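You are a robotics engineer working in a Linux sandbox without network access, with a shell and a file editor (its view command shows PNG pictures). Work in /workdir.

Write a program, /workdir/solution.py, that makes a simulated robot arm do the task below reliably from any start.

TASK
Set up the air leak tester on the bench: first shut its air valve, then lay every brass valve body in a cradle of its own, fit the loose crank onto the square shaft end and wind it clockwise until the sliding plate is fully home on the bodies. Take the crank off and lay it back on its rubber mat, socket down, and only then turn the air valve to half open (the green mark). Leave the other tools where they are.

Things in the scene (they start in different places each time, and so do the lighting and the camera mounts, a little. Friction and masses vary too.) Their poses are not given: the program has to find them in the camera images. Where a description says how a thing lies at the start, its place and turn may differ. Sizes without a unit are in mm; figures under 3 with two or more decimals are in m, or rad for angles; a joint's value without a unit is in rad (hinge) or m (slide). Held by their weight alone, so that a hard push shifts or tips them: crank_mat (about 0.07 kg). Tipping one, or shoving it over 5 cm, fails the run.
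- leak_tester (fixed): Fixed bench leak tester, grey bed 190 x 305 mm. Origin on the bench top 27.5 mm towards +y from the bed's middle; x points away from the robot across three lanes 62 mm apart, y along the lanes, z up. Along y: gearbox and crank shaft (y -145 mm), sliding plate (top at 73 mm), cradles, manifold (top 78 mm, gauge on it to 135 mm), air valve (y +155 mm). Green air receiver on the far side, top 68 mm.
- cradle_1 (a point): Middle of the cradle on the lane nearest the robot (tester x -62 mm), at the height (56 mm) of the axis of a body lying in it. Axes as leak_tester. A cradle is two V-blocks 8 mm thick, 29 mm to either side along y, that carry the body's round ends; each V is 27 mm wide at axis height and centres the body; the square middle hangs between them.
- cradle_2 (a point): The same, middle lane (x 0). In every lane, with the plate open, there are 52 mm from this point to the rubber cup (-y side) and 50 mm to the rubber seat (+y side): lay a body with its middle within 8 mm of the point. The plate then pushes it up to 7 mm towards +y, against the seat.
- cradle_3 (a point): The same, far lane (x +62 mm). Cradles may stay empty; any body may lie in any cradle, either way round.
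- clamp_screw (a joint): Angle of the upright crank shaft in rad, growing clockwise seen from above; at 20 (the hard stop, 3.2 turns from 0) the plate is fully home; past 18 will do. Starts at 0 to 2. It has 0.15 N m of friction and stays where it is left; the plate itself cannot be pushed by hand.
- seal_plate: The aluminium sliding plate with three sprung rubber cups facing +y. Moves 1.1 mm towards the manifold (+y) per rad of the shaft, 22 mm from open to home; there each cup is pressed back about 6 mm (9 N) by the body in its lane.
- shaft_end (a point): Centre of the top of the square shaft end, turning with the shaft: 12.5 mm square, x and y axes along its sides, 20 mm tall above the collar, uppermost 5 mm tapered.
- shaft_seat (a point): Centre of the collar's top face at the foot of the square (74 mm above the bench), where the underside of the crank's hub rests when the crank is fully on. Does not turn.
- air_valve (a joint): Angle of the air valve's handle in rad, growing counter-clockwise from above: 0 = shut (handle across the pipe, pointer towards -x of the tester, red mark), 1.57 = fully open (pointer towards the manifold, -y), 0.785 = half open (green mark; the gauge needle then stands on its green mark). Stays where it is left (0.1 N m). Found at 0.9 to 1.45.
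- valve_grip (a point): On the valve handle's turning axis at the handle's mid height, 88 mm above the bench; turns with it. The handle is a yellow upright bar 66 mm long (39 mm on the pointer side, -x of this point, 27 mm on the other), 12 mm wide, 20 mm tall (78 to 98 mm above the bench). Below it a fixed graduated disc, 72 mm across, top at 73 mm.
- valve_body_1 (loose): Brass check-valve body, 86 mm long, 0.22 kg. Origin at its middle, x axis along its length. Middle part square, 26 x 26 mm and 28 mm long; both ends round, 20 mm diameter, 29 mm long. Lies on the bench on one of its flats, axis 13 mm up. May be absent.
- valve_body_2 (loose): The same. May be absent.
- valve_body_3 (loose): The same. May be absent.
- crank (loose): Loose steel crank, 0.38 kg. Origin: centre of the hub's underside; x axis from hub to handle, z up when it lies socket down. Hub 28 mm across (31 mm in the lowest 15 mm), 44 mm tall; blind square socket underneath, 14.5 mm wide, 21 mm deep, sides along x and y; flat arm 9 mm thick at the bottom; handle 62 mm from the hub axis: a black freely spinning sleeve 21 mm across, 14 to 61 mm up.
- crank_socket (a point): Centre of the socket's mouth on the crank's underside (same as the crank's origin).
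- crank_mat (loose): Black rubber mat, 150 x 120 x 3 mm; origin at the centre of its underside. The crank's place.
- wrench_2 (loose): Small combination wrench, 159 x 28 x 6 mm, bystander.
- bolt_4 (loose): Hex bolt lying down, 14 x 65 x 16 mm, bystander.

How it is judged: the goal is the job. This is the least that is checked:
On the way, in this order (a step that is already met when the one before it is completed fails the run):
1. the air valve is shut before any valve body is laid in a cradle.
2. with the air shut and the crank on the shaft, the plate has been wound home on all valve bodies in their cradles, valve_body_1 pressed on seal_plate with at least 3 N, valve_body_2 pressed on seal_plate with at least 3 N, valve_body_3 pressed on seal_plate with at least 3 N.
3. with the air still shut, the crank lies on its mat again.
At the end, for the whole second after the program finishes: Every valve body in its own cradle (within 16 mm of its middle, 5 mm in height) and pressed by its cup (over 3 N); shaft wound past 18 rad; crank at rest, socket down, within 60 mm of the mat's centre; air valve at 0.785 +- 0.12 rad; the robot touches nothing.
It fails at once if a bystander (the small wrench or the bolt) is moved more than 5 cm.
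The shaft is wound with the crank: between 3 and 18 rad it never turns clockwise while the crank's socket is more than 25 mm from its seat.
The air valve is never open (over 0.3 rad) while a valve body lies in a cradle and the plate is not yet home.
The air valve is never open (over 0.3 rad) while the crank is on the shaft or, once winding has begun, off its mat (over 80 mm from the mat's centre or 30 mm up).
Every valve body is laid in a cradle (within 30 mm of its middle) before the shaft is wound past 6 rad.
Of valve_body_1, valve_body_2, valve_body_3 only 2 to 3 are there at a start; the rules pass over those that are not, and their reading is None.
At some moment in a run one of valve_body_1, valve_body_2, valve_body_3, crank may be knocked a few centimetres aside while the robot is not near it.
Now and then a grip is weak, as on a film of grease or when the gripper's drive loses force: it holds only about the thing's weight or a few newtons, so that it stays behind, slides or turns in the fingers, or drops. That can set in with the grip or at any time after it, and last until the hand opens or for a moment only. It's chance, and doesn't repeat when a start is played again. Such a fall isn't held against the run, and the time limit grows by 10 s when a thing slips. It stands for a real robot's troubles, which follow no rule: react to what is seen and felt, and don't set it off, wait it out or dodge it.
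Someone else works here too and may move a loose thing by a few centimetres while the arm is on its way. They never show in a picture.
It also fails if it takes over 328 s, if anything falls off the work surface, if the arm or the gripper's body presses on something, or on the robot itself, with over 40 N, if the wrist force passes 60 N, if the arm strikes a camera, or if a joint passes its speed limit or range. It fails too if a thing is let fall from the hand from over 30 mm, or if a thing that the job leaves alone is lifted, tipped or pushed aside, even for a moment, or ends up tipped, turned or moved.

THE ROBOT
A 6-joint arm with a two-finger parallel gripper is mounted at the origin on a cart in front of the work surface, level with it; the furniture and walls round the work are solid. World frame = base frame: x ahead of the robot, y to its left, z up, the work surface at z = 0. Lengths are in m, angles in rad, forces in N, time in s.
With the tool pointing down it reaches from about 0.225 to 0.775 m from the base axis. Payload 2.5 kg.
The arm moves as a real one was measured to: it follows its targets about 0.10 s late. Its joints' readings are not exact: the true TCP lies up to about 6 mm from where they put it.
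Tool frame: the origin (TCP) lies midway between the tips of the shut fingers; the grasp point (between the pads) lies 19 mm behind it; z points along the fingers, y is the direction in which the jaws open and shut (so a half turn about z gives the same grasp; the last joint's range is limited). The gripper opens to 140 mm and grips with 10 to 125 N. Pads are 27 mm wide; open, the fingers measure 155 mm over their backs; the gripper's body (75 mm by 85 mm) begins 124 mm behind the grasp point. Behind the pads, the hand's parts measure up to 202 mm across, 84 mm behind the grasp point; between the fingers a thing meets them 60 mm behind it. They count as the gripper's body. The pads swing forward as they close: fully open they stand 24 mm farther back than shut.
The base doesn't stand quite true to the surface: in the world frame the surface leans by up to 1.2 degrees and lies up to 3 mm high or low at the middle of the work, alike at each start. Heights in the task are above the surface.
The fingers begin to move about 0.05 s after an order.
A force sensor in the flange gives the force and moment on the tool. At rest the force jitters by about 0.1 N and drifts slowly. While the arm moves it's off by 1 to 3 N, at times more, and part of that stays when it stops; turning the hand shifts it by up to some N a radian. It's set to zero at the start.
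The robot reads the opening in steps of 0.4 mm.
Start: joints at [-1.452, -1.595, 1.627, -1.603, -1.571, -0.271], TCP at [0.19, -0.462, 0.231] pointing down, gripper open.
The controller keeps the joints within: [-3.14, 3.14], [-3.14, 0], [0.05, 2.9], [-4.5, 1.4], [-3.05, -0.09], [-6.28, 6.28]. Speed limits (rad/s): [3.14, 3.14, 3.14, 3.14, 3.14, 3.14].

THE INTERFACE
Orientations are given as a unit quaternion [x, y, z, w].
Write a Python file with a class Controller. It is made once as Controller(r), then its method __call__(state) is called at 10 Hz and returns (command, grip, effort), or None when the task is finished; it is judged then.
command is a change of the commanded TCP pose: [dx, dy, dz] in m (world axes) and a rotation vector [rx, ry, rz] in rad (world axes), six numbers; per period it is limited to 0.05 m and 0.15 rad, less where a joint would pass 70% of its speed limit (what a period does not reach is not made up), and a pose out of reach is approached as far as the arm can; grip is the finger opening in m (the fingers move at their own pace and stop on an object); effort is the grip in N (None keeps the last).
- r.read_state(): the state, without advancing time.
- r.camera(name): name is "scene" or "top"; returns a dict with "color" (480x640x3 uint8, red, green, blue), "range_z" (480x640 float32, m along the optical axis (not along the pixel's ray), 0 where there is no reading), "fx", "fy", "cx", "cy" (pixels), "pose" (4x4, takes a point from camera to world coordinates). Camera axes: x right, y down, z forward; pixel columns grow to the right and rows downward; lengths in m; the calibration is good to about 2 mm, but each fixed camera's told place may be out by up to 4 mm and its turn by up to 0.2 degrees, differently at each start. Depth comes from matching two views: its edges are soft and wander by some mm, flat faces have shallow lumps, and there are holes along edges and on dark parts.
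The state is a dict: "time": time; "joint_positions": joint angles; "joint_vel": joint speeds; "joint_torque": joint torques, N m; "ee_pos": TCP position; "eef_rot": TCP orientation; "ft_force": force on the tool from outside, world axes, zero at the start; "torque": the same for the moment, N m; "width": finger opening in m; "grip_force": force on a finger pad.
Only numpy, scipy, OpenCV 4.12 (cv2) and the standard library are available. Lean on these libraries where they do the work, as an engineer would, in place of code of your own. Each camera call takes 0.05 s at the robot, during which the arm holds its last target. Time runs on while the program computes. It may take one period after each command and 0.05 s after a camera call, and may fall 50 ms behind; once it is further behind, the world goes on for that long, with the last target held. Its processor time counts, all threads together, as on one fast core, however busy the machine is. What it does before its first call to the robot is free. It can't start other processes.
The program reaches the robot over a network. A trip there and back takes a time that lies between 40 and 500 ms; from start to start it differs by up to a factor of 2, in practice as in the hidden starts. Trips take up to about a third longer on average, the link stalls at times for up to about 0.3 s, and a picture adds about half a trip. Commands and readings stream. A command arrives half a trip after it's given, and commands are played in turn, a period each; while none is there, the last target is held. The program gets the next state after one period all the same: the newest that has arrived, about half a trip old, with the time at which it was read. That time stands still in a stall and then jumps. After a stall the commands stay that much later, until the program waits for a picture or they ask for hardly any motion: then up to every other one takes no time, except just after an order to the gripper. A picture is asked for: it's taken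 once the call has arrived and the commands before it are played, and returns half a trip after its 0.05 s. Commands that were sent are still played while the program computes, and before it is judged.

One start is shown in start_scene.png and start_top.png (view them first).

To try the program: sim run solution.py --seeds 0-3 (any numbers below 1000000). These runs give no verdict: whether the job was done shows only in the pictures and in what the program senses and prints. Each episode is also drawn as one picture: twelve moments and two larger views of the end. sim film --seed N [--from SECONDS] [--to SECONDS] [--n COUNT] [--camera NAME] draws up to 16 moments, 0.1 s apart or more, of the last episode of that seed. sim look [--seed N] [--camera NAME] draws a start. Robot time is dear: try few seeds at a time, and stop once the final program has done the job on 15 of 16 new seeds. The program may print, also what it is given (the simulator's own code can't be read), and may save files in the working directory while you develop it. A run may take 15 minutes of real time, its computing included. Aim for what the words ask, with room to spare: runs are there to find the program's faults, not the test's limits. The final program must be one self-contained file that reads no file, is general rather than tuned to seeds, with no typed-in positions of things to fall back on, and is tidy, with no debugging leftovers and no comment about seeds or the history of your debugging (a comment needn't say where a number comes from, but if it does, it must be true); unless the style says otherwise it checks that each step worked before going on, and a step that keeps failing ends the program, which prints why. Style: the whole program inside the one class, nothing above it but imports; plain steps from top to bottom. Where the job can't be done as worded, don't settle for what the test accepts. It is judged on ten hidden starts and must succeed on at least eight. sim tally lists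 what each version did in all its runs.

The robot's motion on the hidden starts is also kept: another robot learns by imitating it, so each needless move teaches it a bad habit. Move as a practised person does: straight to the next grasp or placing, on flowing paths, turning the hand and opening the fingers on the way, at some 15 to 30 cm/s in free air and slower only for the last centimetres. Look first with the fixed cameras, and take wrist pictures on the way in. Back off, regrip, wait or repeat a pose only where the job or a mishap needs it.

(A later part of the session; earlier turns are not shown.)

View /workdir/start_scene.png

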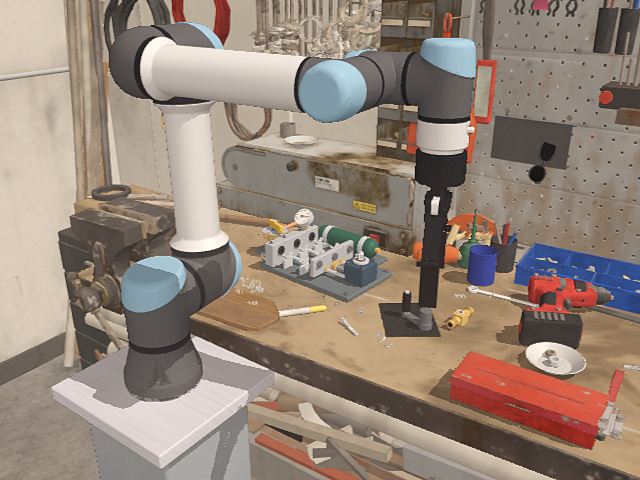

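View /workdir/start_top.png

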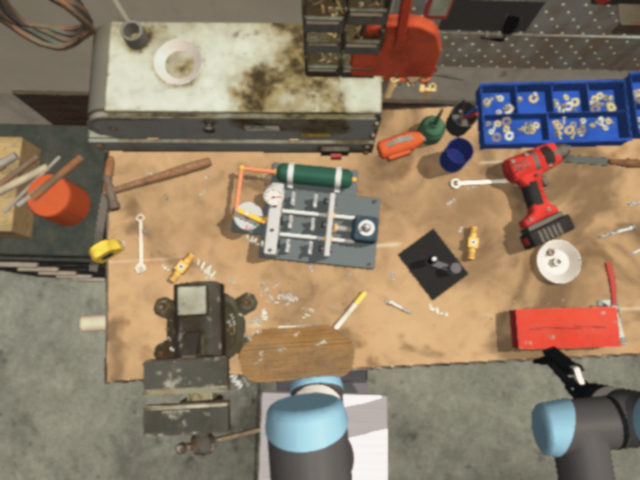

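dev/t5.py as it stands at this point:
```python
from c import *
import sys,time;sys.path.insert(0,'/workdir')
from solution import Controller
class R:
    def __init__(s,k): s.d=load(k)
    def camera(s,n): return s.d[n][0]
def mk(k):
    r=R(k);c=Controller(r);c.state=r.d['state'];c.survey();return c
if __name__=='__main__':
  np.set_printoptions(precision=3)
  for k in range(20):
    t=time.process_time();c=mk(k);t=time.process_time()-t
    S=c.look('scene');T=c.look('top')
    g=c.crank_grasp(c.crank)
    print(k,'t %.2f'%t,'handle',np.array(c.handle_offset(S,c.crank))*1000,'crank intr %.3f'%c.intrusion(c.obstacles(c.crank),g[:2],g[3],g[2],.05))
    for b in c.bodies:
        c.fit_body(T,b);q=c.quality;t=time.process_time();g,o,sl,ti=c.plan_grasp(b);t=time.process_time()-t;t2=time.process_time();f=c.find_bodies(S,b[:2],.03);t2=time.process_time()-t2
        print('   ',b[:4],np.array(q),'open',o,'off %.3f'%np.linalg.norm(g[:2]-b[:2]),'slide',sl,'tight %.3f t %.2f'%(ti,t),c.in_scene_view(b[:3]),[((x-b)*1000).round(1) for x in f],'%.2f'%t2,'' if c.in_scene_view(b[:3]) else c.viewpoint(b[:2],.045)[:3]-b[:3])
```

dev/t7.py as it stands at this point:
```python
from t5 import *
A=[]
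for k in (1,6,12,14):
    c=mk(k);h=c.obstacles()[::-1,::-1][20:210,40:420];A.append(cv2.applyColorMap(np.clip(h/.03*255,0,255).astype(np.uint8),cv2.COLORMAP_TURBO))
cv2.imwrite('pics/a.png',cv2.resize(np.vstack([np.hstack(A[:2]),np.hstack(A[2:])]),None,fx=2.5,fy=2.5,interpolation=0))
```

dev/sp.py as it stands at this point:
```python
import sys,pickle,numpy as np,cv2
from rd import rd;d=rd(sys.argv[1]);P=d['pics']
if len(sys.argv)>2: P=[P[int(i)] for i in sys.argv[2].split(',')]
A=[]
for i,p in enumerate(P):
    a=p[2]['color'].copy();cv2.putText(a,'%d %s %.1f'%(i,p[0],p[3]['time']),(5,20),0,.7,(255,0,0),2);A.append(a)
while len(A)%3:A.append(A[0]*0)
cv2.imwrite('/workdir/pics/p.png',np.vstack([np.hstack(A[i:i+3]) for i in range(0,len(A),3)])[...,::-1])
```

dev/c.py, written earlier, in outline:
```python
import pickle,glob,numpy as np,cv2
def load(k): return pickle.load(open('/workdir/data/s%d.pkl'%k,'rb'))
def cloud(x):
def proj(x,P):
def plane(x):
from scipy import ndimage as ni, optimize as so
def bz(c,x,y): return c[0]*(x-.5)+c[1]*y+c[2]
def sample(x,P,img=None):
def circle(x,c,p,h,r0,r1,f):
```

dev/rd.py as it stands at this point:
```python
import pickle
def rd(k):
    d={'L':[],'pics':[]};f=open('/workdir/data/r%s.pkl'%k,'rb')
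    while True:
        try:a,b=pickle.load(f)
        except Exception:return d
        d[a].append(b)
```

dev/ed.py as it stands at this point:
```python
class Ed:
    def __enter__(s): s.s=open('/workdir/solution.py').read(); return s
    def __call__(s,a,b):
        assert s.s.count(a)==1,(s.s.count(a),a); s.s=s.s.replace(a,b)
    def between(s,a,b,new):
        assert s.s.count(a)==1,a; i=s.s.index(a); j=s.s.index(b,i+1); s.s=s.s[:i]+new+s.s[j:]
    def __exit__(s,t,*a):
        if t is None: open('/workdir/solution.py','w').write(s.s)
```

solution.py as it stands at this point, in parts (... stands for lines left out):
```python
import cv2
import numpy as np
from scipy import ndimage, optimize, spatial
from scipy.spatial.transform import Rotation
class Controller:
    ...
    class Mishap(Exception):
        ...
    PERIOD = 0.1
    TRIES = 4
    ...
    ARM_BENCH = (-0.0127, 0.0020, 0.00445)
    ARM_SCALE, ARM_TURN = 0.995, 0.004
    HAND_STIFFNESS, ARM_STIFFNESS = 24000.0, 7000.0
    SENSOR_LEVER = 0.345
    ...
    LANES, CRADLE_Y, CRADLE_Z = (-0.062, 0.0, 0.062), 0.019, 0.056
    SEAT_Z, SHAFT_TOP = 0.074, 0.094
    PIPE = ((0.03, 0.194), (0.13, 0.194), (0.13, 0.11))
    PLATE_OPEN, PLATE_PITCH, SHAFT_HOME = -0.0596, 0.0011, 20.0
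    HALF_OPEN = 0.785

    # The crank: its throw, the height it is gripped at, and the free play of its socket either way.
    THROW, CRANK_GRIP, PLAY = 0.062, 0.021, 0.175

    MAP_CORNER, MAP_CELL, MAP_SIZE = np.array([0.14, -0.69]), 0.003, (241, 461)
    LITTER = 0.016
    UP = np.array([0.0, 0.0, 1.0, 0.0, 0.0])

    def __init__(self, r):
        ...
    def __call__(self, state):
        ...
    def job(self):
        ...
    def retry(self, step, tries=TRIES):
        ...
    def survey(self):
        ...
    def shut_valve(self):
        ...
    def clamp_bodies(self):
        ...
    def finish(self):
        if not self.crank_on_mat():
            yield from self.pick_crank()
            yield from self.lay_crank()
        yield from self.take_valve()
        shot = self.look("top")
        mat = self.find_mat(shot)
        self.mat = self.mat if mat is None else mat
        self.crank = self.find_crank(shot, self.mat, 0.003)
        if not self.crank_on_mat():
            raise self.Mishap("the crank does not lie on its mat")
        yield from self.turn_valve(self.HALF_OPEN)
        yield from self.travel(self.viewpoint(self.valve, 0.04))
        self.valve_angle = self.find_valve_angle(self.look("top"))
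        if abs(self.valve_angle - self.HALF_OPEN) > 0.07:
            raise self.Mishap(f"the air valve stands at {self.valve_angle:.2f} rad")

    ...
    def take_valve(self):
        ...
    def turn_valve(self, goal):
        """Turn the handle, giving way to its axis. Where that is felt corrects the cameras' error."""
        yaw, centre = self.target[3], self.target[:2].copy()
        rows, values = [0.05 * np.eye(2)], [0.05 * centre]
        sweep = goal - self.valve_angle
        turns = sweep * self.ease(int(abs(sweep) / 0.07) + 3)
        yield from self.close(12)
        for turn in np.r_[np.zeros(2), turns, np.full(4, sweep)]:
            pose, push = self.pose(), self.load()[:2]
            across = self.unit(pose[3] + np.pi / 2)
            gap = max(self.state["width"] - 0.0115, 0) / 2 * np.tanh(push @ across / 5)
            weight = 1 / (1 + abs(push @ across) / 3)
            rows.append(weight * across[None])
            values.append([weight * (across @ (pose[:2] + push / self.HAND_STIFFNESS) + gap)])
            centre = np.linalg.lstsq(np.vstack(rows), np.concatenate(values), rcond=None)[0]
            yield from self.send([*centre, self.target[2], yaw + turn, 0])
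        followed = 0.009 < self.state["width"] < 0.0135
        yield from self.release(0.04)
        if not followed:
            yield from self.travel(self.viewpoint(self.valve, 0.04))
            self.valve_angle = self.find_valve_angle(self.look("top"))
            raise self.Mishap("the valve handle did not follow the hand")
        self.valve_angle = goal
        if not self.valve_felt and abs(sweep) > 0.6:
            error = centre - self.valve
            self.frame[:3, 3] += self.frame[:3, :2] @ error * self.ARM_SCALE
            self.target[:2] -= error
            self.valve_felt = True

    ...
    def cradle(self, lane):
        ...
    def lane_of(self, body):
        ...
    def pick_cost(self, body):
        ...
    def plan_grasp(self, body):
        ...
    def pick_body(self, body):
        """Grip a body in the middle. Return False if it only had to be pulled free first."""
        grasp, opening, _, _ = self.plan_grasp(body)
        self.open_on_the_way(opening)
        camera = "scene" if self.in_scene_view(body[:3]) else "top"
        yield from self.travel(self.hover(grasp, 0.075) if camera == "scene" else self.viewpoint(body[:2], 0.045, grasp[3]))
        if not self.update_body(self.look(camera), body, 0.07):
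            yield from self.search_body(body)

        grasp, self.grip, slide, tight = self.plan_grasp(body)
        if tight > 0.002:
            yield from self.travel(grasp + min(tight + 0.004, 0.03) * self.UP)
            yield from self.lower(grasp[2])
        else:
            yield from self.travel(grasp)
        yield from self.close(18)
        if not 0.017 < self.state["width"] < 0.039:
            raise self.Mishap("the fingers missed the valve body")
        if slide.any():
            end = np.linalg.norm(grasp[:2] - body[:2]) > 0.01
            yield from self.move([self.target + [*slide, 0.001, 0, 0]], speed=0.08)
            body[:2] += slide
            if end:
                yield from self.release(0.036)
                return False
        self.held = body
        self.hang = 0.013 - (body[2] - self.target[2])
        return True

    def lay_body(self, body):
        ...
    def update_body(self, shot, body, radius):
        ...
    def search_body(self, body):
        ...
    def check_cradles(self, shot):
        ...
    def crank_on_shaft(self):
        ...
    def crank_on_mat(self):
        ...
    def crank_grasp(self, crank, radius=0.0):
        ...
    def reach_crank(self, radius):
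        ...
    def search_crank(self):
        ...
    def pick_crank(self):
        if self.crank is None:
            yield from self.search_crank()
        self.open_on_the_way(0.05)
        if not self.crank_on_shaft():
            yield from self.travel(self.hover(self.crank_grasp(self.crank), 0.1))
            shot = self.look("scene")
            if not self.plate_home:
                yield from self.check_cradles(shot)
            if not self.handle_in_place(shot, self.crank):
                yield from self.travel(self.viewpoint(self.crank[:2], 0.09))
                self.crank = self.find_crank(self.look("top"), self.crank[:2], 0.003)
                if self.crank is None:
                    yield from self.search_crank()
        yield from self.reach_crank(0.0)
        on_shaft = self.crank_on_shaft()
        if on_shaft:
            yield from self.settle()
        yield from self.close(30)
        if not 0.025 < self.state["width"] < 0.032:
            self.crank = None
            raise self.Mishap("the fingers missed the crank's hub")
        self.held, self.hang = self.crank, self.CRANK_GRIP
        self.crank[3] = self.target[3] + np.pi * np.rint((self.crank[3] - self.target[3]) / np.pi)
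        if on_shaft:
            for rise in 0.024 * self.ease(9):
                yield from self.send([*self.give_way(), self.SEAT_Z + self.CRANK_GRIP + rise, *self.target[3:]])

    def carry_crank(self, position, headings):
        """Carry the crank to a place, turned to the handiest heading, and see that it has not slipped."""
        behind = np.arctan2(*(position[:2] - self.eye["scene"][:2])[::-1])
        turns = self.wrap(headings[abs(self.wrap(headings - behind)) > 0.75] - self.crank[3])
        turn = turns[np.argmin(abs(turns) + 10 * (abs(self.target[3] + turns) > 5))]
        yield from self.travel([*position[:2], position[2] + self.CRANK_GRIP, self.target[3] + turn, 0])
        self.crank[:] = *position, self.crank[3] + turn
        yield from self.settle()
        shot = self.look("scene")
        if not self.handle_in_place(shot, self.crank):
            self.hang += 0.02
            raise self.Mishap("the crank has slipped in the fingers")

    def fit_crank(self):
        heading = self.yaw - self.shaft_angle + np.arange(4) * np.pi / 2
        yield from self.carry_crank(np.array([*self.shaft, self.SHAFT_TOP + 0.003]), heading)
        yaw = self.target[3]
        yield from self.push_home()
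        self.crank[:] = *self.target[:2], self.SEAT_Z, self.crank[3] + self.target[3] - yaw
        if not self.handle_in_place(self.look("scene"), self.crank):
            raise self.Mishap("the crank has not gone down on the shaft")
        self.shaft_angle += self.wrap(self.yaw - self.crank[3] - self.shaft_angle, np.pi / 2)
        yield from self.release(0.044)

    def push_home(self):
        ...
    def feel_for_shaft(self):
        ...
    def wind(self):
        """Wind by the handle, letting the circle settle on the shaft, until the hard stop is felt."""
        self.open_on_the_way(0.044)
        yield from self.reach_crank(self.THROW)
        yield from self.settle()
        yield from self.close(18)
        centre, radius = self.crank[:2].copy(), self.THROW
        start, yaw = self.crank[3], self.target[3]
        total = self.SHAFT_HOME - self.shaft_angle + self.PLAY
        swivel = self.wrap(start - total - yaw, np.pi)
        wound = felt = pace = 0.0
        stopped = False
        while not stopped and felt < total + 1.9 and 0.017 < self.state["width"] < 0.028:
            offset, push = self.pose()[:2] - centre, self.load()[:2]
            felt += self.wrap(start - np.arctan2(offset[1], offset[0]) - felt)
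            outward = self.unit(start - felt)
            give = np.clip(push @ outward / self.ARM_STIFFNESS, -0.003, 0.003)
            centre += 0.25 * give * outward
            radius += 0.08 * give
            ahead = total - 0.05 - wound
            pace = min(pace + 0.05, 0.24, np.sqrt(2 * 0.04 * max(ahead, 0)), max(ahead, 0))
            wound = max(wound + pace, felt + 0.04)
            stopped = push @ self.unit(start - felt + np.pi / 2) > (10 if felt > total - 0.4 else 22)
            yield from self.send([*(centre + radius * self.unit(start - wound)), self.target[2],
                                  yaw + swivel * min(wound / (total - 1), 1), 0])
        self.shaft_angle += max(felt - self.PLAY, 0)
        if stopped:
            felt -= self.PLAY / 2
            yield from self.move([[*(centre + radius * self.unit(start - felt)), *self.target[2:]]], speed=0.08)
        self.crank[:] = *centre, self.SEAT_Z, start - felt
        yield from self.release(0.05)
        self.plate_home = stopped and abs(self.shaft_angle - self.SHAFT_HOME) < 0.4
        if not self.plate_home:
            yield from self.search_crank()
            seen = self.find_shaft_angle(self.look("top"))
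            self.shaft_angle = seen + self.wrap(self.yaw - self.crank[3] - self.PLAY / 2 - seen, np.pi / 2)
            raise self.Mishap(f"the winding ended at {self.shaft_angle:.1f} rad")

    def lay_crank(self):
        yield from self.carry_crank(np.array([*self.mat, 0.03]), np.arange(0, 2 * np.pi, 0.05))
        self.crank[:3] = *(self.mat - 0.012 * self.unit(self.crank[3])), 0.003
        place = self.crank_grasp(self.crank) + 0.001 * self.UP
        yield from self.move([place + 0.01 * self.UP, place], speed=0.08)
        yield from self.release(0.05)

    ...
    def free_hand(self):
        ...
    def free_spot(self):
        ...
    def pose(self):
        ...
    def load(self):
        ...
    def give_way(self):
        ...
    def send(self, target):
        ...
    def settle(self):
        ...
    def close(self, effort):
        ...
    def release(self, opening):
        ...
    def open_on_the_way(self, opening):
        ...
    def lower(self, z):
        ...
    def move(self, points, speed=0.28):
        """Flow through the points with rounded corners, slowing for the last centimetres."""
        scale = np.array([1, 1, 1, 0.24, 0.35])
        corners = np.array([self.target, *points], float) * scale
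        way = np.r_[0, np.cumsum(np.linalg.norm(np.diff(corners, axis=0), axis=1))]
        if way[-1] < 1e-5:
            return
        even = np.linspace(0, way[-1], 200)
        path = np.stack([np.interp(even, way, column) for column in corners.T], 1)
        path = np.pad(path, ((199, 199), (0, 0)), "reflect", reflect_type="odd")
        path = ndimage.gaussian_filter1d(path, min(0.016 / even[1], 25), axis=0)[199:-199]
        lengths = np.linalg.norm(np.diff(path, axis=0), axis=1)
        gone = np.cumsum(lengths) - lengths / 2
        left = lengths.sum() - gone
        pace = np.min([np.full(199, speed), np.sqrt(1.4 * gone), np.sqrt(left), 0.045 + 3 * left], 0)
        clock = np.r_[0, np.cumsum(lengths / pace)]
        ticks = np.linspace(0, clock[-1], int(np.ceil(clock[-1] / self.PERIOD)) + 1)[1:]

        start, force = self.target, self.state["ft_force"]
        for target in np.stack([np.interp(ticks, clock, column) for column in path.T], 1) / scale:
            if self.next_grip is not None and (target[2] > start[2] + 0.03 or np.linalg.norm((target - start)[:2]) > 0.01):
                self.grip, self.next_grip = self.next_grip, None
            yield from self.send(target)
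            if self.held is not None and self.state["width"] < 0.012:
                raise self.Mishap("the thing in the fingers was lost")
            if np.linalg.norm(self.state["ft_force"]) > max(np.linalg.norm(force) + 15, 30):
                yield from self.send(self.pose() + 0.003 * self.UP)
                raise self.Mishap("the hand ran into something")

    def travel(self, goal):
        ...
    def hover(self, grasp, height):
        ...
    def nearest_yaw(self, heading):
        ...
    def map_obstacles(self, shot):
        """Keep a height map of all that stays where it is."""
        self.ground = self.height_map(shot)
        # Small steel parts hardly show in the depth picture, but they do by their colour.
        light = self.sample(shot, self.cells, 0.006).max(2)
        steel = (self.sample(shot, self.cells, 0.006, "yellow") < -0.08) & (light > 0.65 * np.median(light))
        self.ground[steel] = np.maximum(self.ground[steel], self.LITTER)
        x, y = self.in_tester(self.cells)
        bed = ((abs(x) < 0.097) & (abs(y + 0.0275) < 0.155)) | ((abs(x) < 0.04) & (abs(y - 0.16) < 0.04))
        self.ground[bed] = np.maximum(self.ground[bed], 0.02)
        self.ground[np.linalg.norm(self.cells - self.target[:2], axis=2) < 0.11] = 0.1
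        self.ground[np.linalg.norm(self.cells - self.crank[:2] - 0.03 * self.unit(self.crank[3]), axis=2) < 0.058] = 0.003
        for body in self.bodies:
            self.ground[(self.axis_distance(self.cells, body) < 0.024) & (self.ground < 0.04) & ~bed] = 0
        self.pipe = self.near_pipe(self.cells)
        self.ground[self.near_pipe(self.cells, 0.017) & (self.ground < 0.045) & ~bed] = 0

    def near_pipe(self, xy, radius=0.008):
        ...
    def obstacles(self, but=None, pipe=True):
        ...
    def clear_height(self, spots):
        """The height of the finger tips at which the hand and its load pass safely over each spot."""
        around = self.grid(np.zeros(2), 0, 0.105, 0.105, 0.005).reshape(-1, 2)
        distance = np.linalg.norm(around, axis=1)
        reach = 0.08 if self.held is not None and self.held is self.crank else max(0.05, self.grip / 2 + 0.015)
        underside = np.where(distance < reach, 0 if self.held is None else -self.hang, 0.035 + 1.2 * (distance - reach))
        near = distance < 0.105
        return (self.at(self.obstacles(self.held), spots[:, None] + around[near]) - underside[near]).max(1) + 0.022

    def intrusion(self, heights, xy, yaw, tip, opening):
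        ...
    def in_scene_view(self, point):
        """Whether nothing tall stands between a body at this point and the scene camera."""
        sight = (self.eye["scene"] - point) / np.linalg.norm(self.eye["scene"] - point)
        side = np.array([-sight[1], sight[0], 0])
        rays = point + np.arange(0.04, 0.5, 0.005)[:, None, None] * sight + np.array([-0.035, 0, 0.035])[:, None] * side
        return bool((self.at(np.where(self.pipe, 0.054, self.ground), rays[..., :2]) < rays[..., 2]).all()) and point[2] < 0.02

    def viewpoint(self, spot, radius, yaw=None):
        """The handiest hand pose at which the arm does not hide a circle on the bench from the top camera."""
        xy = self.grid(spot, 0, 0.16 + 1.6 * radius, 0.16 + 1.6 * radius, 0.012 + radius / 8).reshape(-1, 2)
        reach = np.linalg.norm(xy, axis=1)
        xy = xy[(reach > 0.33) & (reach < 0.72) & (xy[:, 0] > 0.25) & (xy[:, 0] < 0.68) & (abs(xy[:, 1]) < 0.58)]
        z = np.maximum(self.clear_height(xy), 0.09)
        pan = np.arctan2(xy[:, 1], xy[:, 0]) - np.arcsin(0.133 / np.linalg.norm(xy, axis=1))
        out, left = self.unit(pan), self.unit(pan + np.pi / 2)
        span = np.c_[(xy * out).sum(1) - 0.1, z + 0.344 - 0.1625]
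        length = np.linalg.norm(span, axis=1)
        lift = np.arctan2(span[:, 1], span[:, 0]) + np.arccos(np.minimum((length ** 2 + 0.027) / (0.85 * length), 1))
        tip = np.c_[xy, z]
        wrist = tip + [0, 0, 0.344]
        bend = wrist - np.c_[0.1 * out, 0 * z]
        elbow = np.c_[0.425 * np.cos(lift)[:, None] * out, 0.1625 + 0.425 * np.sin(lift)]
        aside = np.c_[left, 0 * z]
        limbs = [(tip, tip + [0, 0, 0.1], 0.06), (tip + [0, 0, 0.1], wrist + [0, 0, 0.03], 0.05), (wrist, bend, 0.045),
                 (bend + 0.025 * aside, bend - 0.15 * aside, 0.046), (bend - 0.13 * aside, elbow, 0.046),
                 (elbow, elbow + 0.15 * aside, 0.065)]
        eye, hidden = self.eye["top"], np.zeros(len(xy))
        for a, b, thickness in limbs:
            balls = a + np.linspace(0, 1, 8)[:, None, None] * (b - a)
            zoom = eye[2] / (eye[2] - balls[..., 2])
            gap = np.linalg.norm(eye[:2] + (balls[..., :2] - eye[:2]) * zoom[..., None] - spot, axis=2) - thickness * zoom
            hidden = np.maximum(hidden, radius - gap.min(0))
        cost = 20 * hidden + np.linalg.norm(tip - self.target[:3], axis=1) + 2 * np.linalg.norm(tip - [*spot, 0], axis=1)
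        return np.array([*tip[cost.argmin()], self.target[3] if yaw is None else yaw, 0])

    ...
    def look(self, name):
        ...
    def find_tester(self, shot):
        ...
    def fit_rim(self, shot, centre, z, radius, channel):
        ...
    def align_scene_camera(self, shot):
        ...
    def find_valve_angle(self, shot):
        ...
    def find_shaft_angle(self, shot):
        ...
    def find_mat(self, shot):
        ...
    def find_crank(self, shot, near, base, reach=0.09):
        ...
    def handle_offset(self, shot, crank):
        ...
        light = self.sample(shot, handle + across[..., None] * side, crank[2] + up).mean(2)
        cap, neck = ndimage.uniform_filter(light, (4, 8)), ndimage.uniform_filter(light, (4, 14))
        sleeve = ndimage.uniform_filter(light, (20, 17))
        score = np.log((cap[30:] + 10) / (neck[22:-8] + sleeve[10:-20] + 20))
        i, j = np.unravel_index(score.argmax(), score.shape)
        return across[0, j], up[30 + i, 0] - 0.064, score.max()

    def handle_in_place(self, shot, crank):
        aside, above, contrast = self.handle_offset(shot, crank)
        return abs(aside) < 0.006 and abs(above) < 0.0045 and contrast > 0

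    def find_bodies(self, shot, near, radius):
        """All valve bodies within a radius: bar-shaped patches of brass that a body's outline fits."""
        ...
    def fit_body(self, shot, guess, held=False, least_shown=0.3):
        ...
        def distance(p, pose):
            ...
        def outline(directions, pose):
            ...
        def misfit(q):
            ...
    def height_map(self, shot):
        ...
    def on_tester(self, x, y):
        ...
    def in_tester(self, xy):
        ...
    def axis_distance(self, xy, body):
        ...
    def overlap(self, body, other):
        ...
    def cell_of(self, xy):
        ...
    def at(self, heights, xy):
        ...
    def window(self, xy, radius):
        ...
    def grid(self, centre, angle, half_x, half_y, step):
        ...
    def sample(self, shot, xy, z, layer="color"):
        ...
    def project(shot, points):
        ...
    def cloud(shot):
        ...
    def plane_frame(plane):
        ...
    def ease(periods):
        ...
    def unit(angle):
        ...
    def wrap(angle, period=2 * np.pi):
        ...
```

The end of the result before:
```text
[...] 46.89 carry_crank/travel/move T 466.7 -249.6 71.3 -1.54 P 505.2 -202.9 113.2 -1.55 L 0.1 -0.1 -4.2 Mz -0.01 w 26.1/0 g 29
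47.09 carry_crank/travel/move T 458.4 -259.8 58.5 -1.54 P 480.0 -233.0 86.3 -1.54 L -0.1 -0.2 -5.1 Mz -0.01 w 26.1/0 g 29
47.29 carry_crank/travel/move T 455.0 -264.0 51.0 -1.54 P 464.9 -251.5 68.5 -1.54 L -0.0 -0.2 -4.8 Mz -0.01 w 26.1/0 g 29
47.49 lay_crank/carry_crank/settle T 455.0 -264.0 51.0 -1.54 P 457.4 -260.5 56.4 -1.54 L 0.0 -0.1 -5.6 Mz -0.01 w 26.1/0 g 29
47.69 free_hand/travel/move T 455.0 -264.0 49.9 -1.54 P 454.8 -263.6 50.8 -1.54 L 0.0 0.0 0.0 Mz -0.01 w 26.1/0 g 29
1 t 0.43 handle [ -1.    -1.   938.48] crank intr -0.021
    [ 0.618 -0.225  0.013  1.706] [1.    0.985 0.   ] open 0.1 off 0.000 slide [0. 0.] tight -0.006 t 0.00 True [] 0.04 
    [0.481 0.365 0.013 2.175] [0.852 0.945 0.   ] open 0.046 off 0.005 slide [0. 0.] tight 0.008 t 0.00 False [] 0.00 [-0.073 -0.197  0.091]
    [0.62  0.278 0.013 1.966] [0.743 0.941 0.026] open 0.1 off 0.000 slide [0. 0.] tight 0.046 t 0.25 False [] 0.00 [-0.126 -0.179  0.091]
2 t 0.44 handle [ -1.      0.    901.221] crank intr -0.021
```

```bash
cd /workdir; cat > dev/t7.py <<'E'
from t5 import *
c=mk(1);b=c.bodies[2];A=[]
for p in(True,False):
    h=c.obstacles(b,p)[c.window(b[:2],.15)][::-1,::-1];A.append(cv2.applyColorMap(np.clip(h/.06*255,0,255).astype(np.uint8),cv2.COLORMAP_TURBO))
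cv2.imwrite('pics/a.png',cv2.resize(np.hstack(A),None,fx=6,fy=6,interpolation=0))
E
python3 dev/t7.py; python3 dev/sp.py 5
```

View /workdir/pics/a.png

View /workdir/pics/p.png

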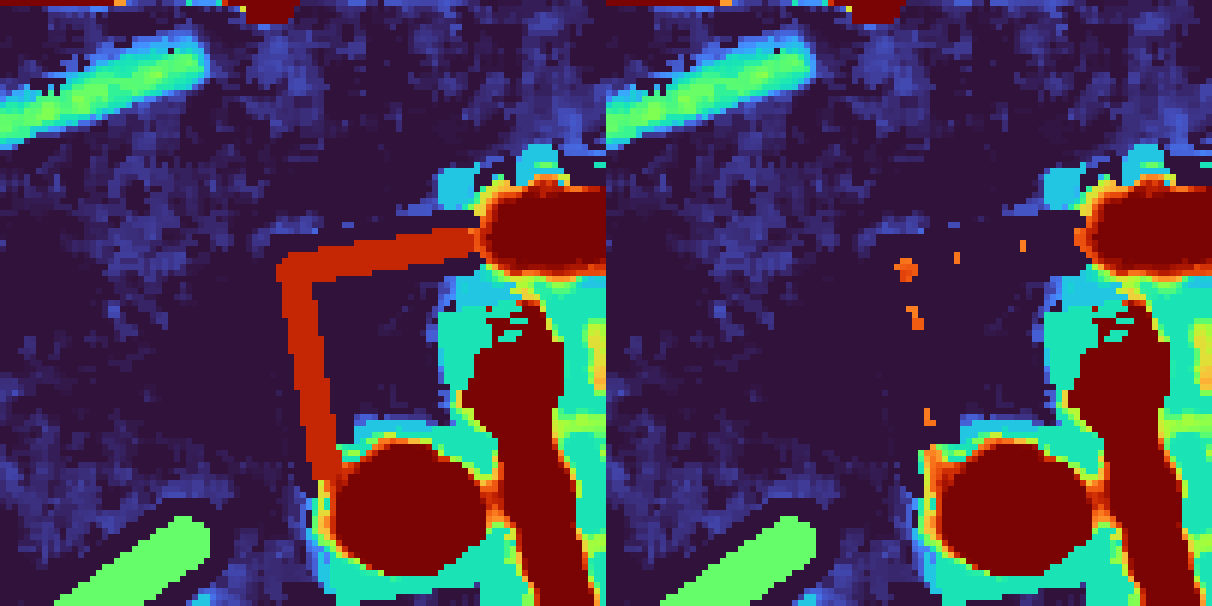

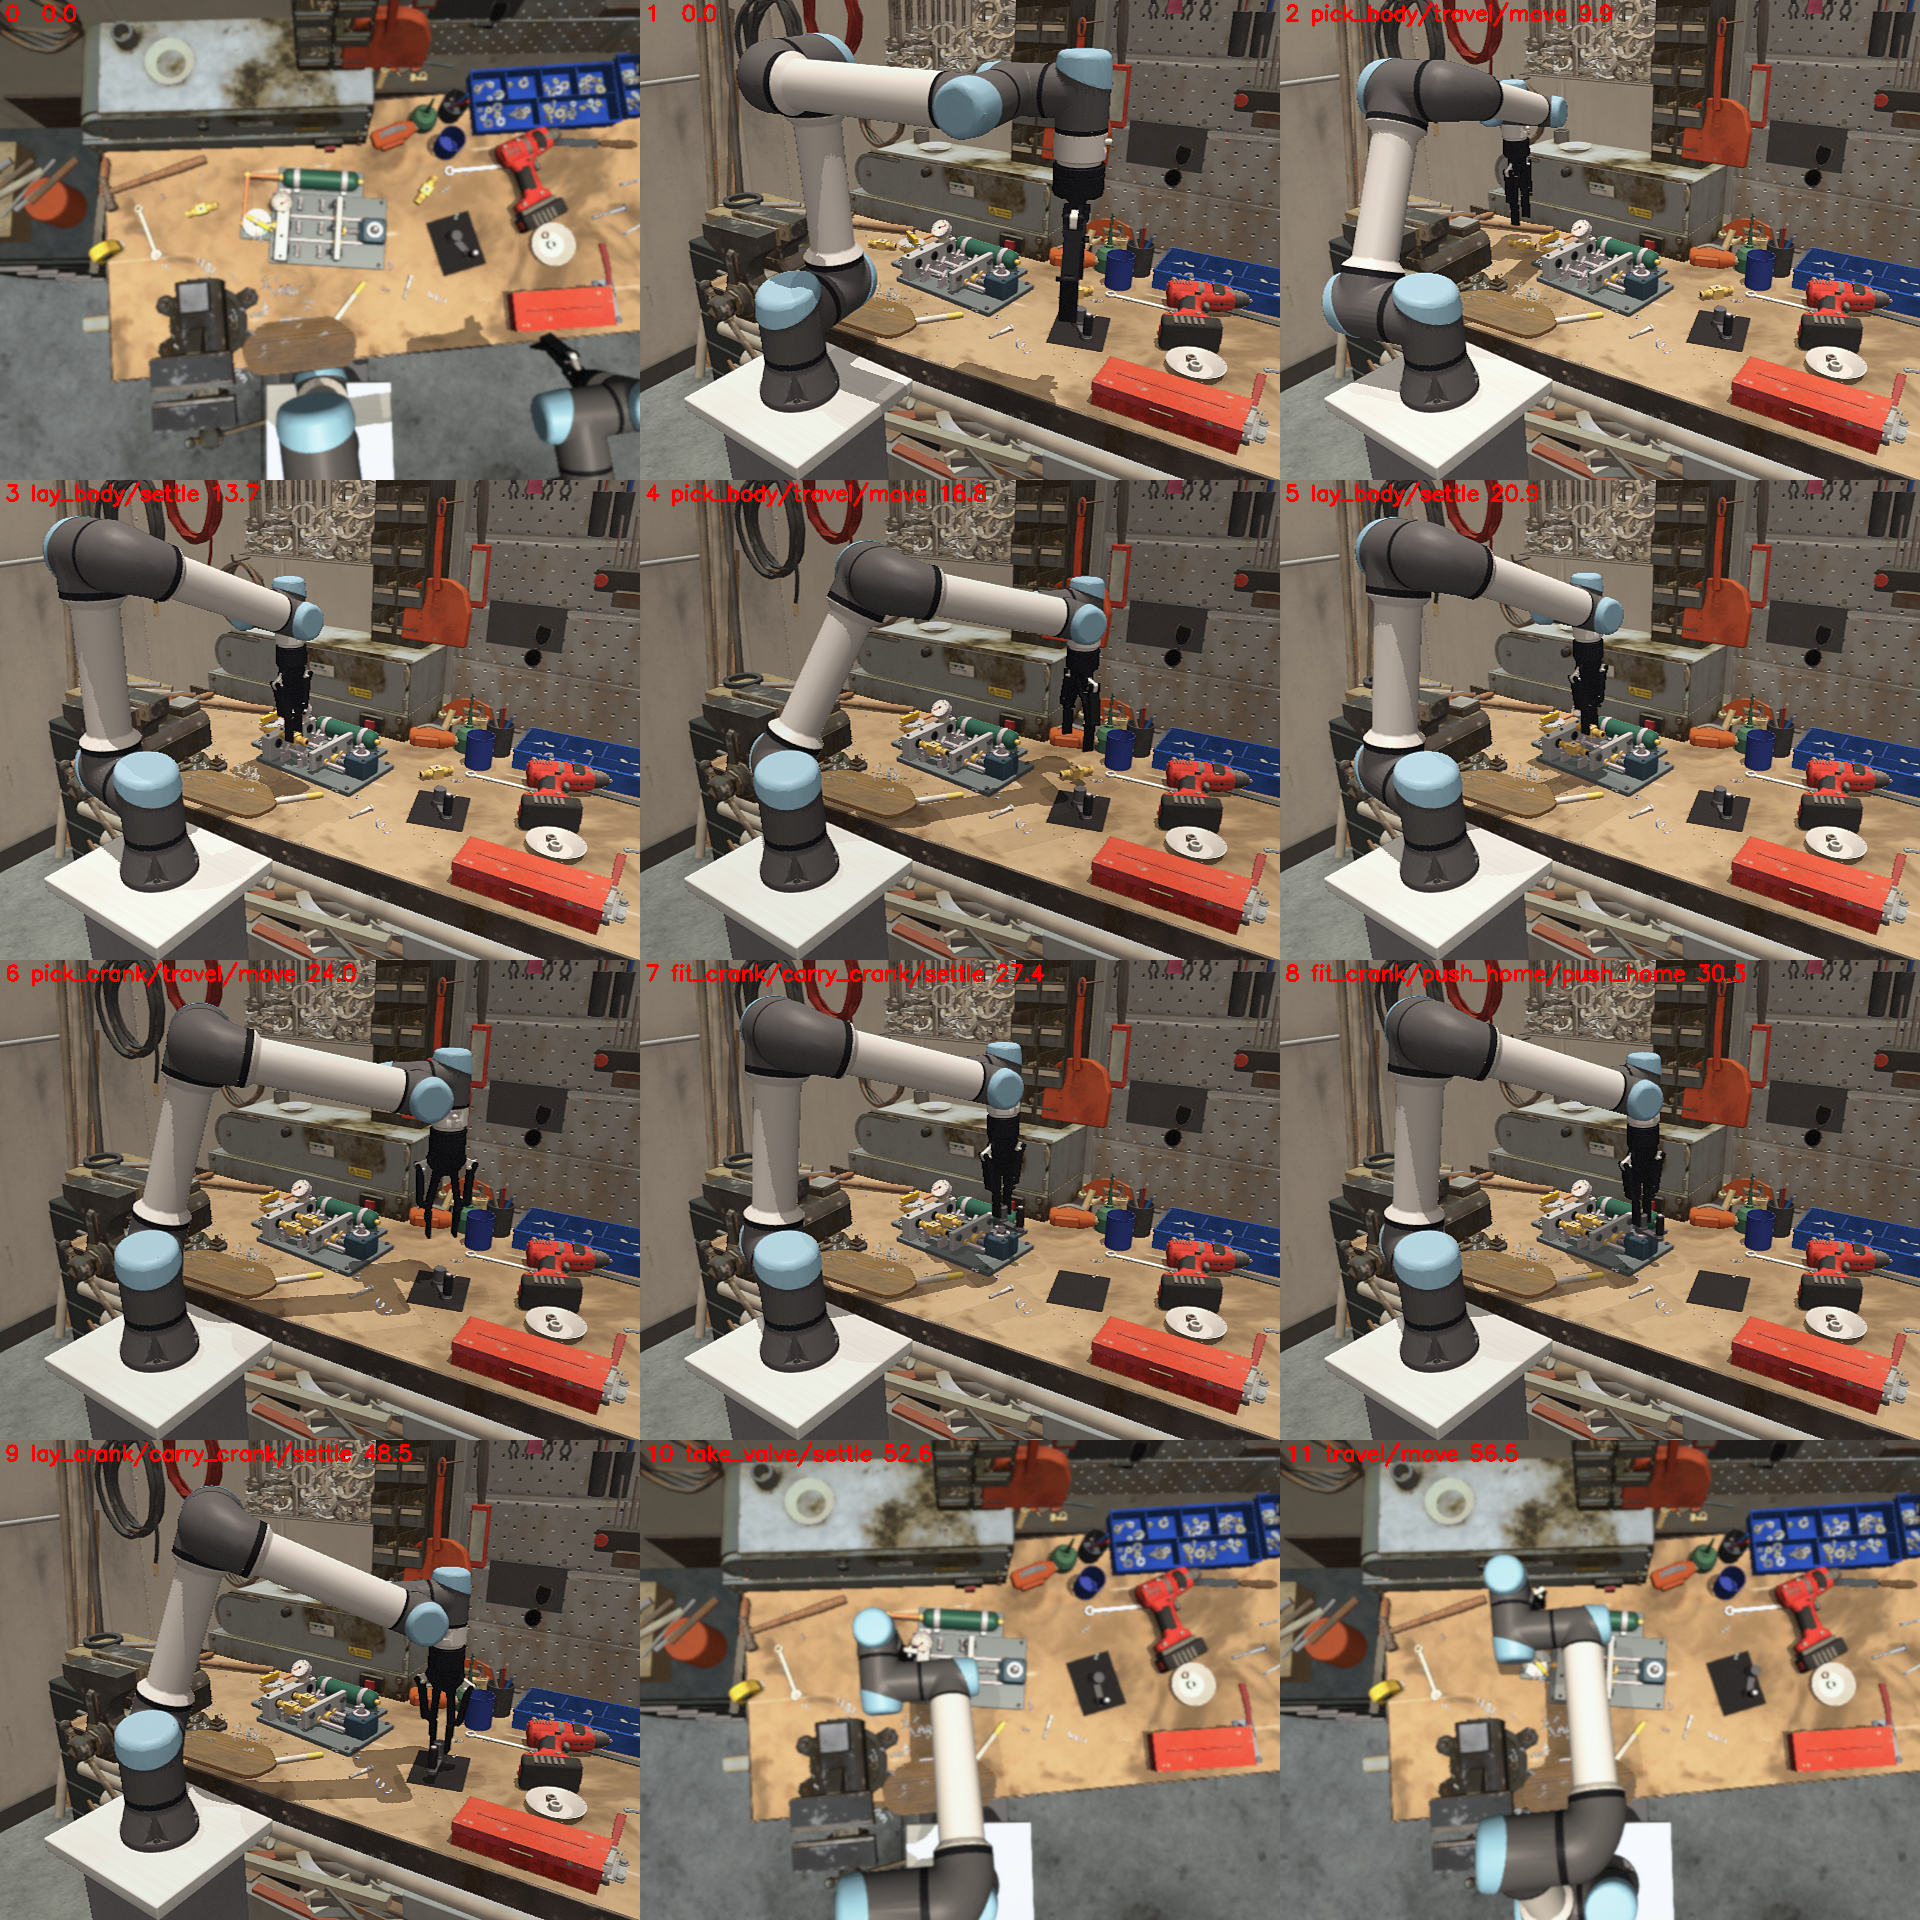

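```bash
cd /workdir; cat > dev/t8.py <<'E'
from c import *
from rd import rd
d=rd(5);A=[]
for tag,n,x,st,t in [d['pics'][i] for i in (10,11,2,9)]:
    P=cloud(x).reshape(-1,3);C=x['color'].reshape(-1,3);m=(P[:,2]>.14)&(P[:,0]<t[0]+.08)&(P[:,0]>0);P=P[m];C=C[m]
    pan=np.arctan2(t[1],t[0])-np.arcsin(.133/np.hypot(*t[:2]));o=np.array([np.cos(pan),np.sin(pan)]);l=np.array([-o[1],o[0]]);q=P[:,:2]-t[:2]
    r,s,z=q@o,q@l,P[:,2]-t[2];k=(abs(s)<.22)
    im=np.zeros((1000,750,3),np.uint8)
    for a,b,c,cc in sorted(zip(z[k],r[k],s[k],map(tuple,C[k].tolist()))):
        cv2.circle(im,(int(650+b*1000),int(130-c*1000)),1,cc[::-1]);cv2.circle(im,(int(650+b*1000),int(1000-a*850)),1,cc[::-1])
    for v in range(-600,101,100):cv2.line(im,(650+v,0),(650+v,1000),(0,255,0))
    for v in range(-200,101,100):cv2.line(im,(0,130-v),(750,130-v),(0,255,0))
    for v in range(0,701,100):cv2.line(im,(0,int(1000-v*.85)),(750,int(1000-v*.85)),(0,0,255))
    A.append(im)
cv2.imwrite('pics/a.png',np.hstack([A[0],A[1],A[3]]))
E
python3 dev/t8.py
```

View /workdir/pics/a.png

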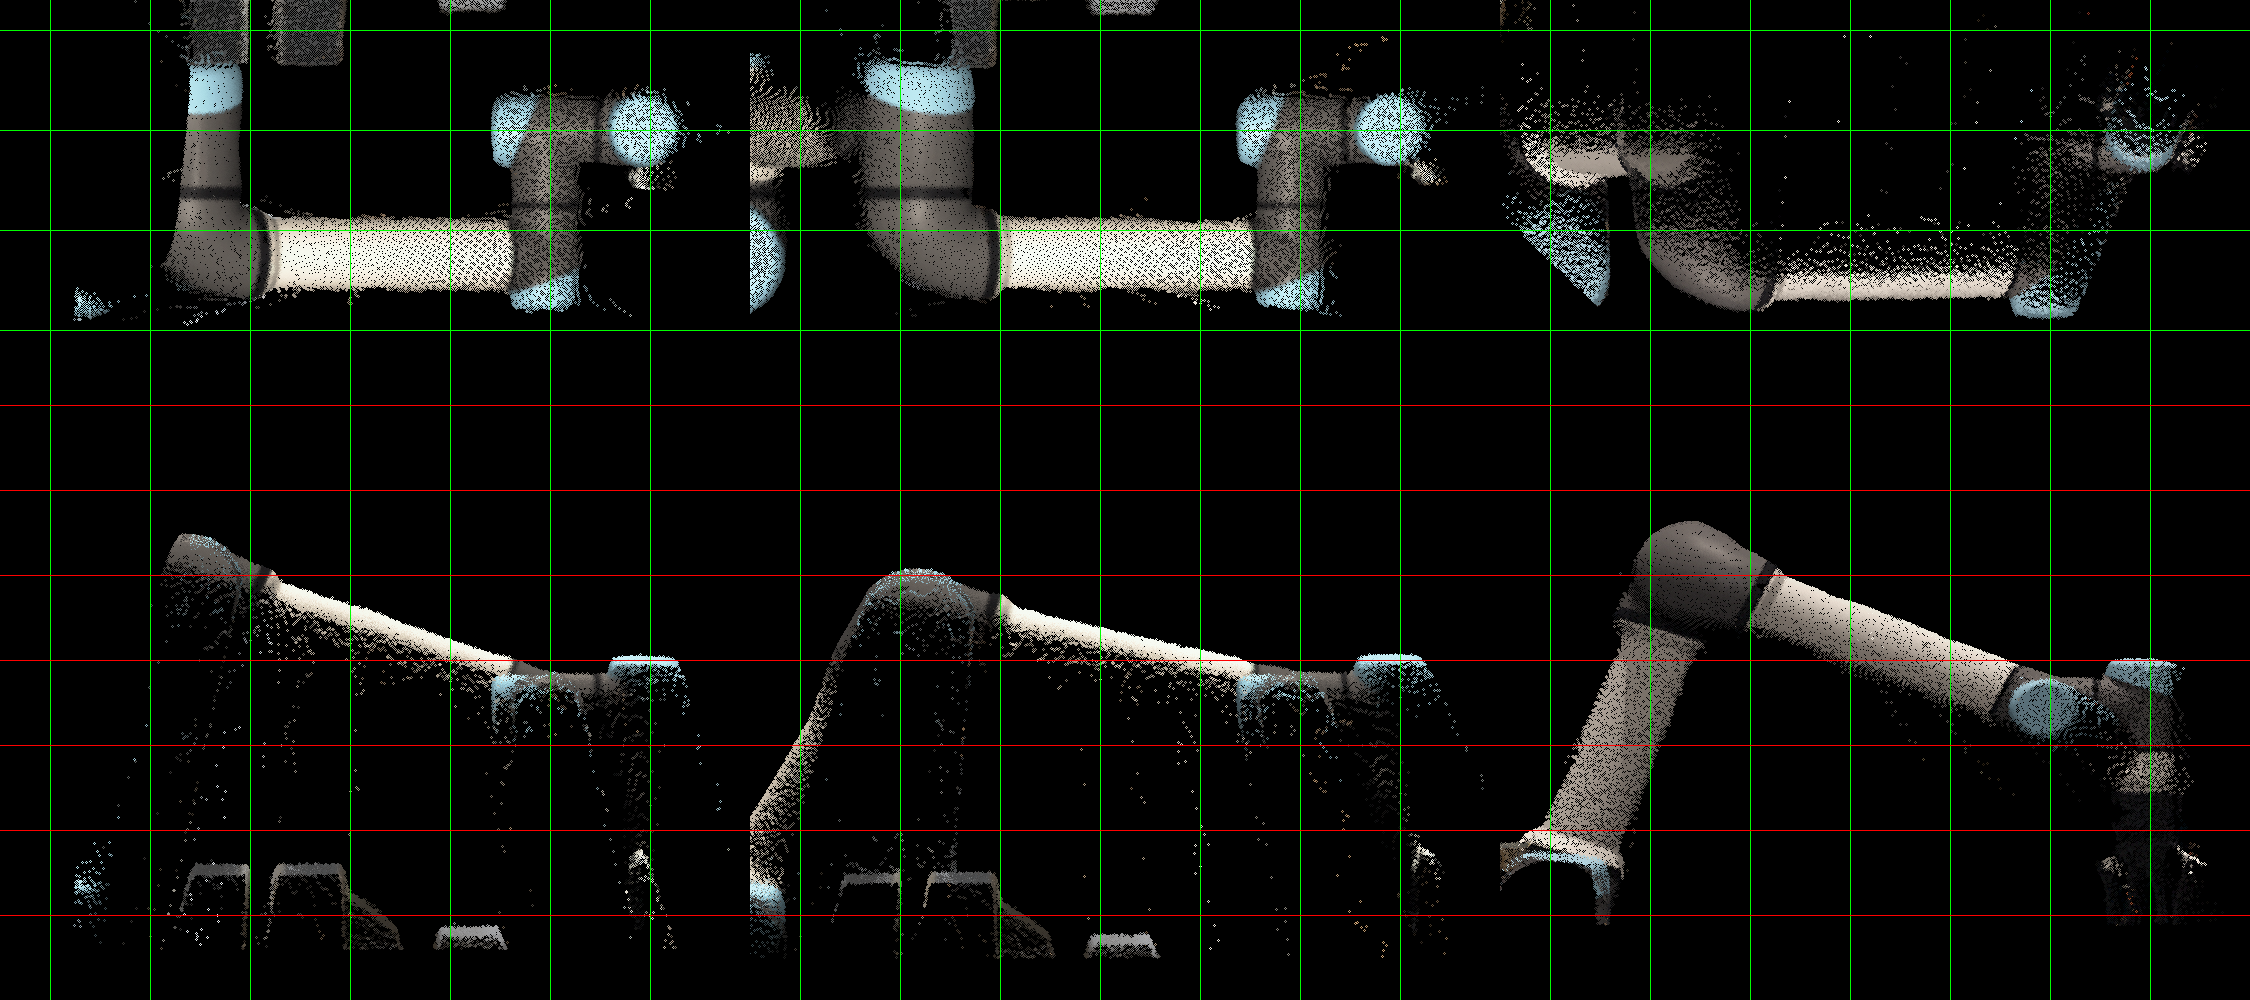

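```bash
cd /workdir/dev; python3 - <<'E'
from ed import *
with Ed() as e:
    e("(self.ground < 0.045) & ~bed] = 0","(self.ground < 0.06) & ~bed] = 0")
    e("def viewpoint(self, spot, radius, yaw=None):","def viewpoint(self, spot, radius, height=0.02, yaw=None):")
    e("does not hide a circle on the bench from","does not hide a level circle from")
    e("self.viewpoint(body[:2], 0.045, grasp[3])","self.viewpoint(body[:2], 0.042, yaw=grasp[3])")
    e.s=e.s.replace("self.viewpoint(self.valve, 0.04)","self.viewpoint(self.valve, 0.045, 0.09)")
    e.between("        bend = wrist -","        eye, hidden =",'''        bend, aside = wrist - np.c_[0.1 * out, 0 * z], np.c_[left, 0 * z]
        elbow = np.c_[0.425 * np.cos(lift)[:, None] * out, 0.1625 + 0.425 * np.sin(lift)]
        limbs = [(tip, tip + [0, 0, 0.16], 0.062), (tip + [0, 0, 0.16], wrist + [0, 0, 0.04], 0.042),
                 (wrist, 1.25 * bend - 0.25 * wrist, 0.04), (bend, bend - 0.15 * aside, 0.04),
                 (bend - 0.125 * aside, elbow - 0.125 * aside, 0.042), (elbow - 0.115 * aside, elbow + 0.02 * aside, 0.06)]
''')
    e("elbow = np.c_[0.425 * np.cos(lift)[:, None] * out, 0.1625 + 0.425 * np.sin(lift)]","elbow = np.c_[0.425 * np.cos(lift)[:, None] * out + 0.133 * left, 0.1625 + 0.425 * np.sin(lift)]")
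    e("zoom = eye[2] / (eye[2] - balls[..., 2])","zoom = (eye[2] - height) / (eye[2] - balls[..., 2])")
    e("np.linalg.norm(tip - [*spot, 0], axis=1)","np.linalg.norm(tip - [*spot, height], axis=1)")
    e('''            ahead = total - 0.05 - wound
            pace = min(pace + 0.05, 0.24, np.sqrt(2 * 0.04 * max(ahead, 0)), max(ahead, 0))
            wound = max(wound + pace, felt + 0.04)
            stopped = push @ self.unit(start - felt + np.pi / 2) > (10 if felt > total - 0.4 else 22)
''','''            pace = min(pace + 0.05, 0.24, max(np.sqrt(0.06 * max(total + 0.1 - wound, 0)), 0.025))
            wound += pace * (wound < total or wound < felt + 0.12)
            stopped = push @ self.unit(start - felt + np.pi / 2) > (8 if felt > total - 0.1 else 20)
''')
    e("felt -= self.PLAY / 2\n","felt -= self.PLAY\n")
    e("0.021, 0.175","0.021, 0.2")
    e("self.crank[:3] = *(self.mat - 0.012 * self.unit(self.crank[3])), 0.003","self.crank[2], self.effort = 0.003, 15")
    e("yield from self.close(30)","yield from self.close(50)")
    e('''        self.valve_angle = self.find_valve_angle(self.look("top"))
        if abs(self.valve_angle - self.HALF_OPEN) > 0.07:
            raise self.Mishap(f"the air valve stands at {self.valve_angle:.2f} rad")
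''','''        self.valve_angle = self.find_valve_angle(self.look("top"))
        if abs(self.valve_angle - self.HALF_OPEN) > 0.07:
            raise self.Mishap(f"the air valve stands at {self.valve_angle:.2f} rad")
''')
    e('''            if self.next_grip is not None and (target[2] > start[2] + 0.03 or np.linalg.norm((target - start)[:2]) > 0.01):
''','''            if self.next_grip is not None and np.linalg.norm((target - start)[:2]) > min(0.015, np.linalg.norm((points[-1] - start)[:2]) / 2):
''')
    e("max(0.05, self.grip / 2 + 0.015)","max(0.05, (self.next_grip or self.grip) / 2 + 0.015)")
    e("return abs(aside) < 0.006 and abs(above) < 0.0045 and contrast > 0","return abs(aside) < 0.006 and -droop < above < 0.0045 and contrast > 0")
    e("def handle_in_place(self, shot, crank):","def handle_in_place(self, shot, crank, droop=0.0045):")
    e('''        shot = self.look("scene")
        if not self.handle_in_place(shot, self.crank):
            self.hang''','''        if not self.handle_in_place(self.look("scene"), self.crank, droop):
            self.hang''')
    e("def carry_crank(self, position, headings):","def carry_crank(self, position, headings, droop):")
    e("self.SHAFT_TOP + 0.003]), heading)","self.SHAFT_TOP + 0.003]), heading, droop=0.006)")
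    e("np.arange(0, 2 * np.pi, 0.05))","np.arange(0, 2 * np.pi, 0.05), droop=0.012)")
E
cd ..; OMP_NUM_THREADS=1 python3 dev/t5.py | grep False | cut -c1-32,50-200
```

```text
    [0.447 0.441 0.013 2.676] [1 open 0.06 off 0.000 slide [0. 0.] tight -0.004 t 0.00 False [] 0.00 [-0.109  0.015  0.086]
    [0.481 0.365 0.013 2.175] [0 open 0.046 off 0.005 slide [0. 0.] tight 0.008 t 0.00 False [] 0.00 [-0.073 -0.197  0.091]
    [0.62  0.278 0.013 1.966] [0 open 0.038 off 0.038 slide [0.023 0.055] tight 0.002 t 0.21 False [] 0.00 [-0.126 -0.179  0.091]
    [0.507 0.334 0.013 2.914] [0 open 0.1 off 0.000 slide [0. 0.] tight -0.004 t 0.00 False [] 0.00 [-0.073 -0.179  0.077]
    [0.442 0.408 0.013 3.014] [0 open 0.08 off 0.005 slide [0. 0.] tight 0.008 t 0.00 False [] 0.00 [-0.02  -0.232  0.094]
    [0.511 0.274 0.013 1.515] [0 open 0.08 off 0.000 slide [0. 0.] tight -0.006 t 0.01 False [array([  1.5,  -1.6,   0. , -41.3,   0. ])] 0.03 [-0.038 -0.161  0.091]
    [0.65  0.279 0.013 2.222] [0 open 0.1 off 0.000 slide [0. 0.] tight -0.004 t 0.00 False [] 0.00 [-0.056 -0.161  0.139]
    [0.529 0.415 0.013 1.505] [18 off 0.000 slide [0. 0.] tight -0.003 t 0.00 False [] 0.00 [-0.038 -0.197  0.088]
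    [0.536 0.423 0.013 0.289] [1 open 0.1 off 0.000 slide [0. 0.] tight -0.002 t 0.00 False [] 0.00 [-0.003 -0.179  0.077]
    [0.49  0.392 0.013 1.435] [1 open 0.1 off 0.000 slide [0. 0.] tight -0.004 t 0.00 False [] 0.00 [-0.003 -0.179  0.078]
    [0.537 0.438 0.013 0.127] [1 open 0.08 off 0.000 slide [0. 0.] tight -0.004 t 0.00 False [] 0.00 [-0.02  -0.197  0.106]
    [0.632 0.313 0.013 2.602] [0 open 0.046 off 0.000 slide [0. 0.] tight -0.003 t 0.00 False [array([ -0.4,  -4. ,   0. , -67.9,   0. ])] 0.05 [-0.109 -0.179  0.107]
    [0.657 0.28  0.013 2.535] [1 open 0.038 off 0.000 slide [0. 0.] tight -0.002 t 0.00 False [] 0.00 [-0.144 -0.161  0.106]
    [0.529 0.403 0.013 2.248] [1 off 0.000 slide [0. 0.] tight -0.004 t 0.01 False [] 0.00 [-0.02  -0.197  0.106]
    [0.437 0.457 0.013 1.315] [1 off 0.005 slide [0. 0.] tight -0.005 t 0.01 False [] 0.00 [ 0.103 -0.003  0.077]
    [0.546 0.467 0.013 1.771] [1 open 0.1 off 0.000 slide [0. 0.] tight -0.001 t 0.00 False [] 0.00 [-0.02  -0.214  0.108]
    [0.639 0.21  0.013 2.539] [138 off 0.000 slide [0. 0.] tight -0.003 t 0.00 False [] 0.01 [-0.126 -0.144  0.105]
    [0.558 0.37  0.013 0.453] [1 open 0.1 off 0.005 slide [0. 0.] tight -0.003 t 0.00 False [] 0.01 [-0.038 -0.179  0.105]
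    [0.492 0.369 0.013 0.593] [1 open 0.038 off 0.005 slide [0. 0.] tight -0.005 t 0.00 False [] 0.00 [-0.02  -0.179  0.088]
    [0.554 0.393 0.013 1.358] [1 off 0.000 slide [0. 0.] tight -0.003 t 0.01 False [] 0.00 [-0.056 -0.197  0.091]
    [0.551 0.382 0.013 1.182] [1 open 0.1 off 0.000 slide [0. 0.] tight -0.003 t 0.00 False [] 0.00 [-0.056 -0.197  0.091]
```

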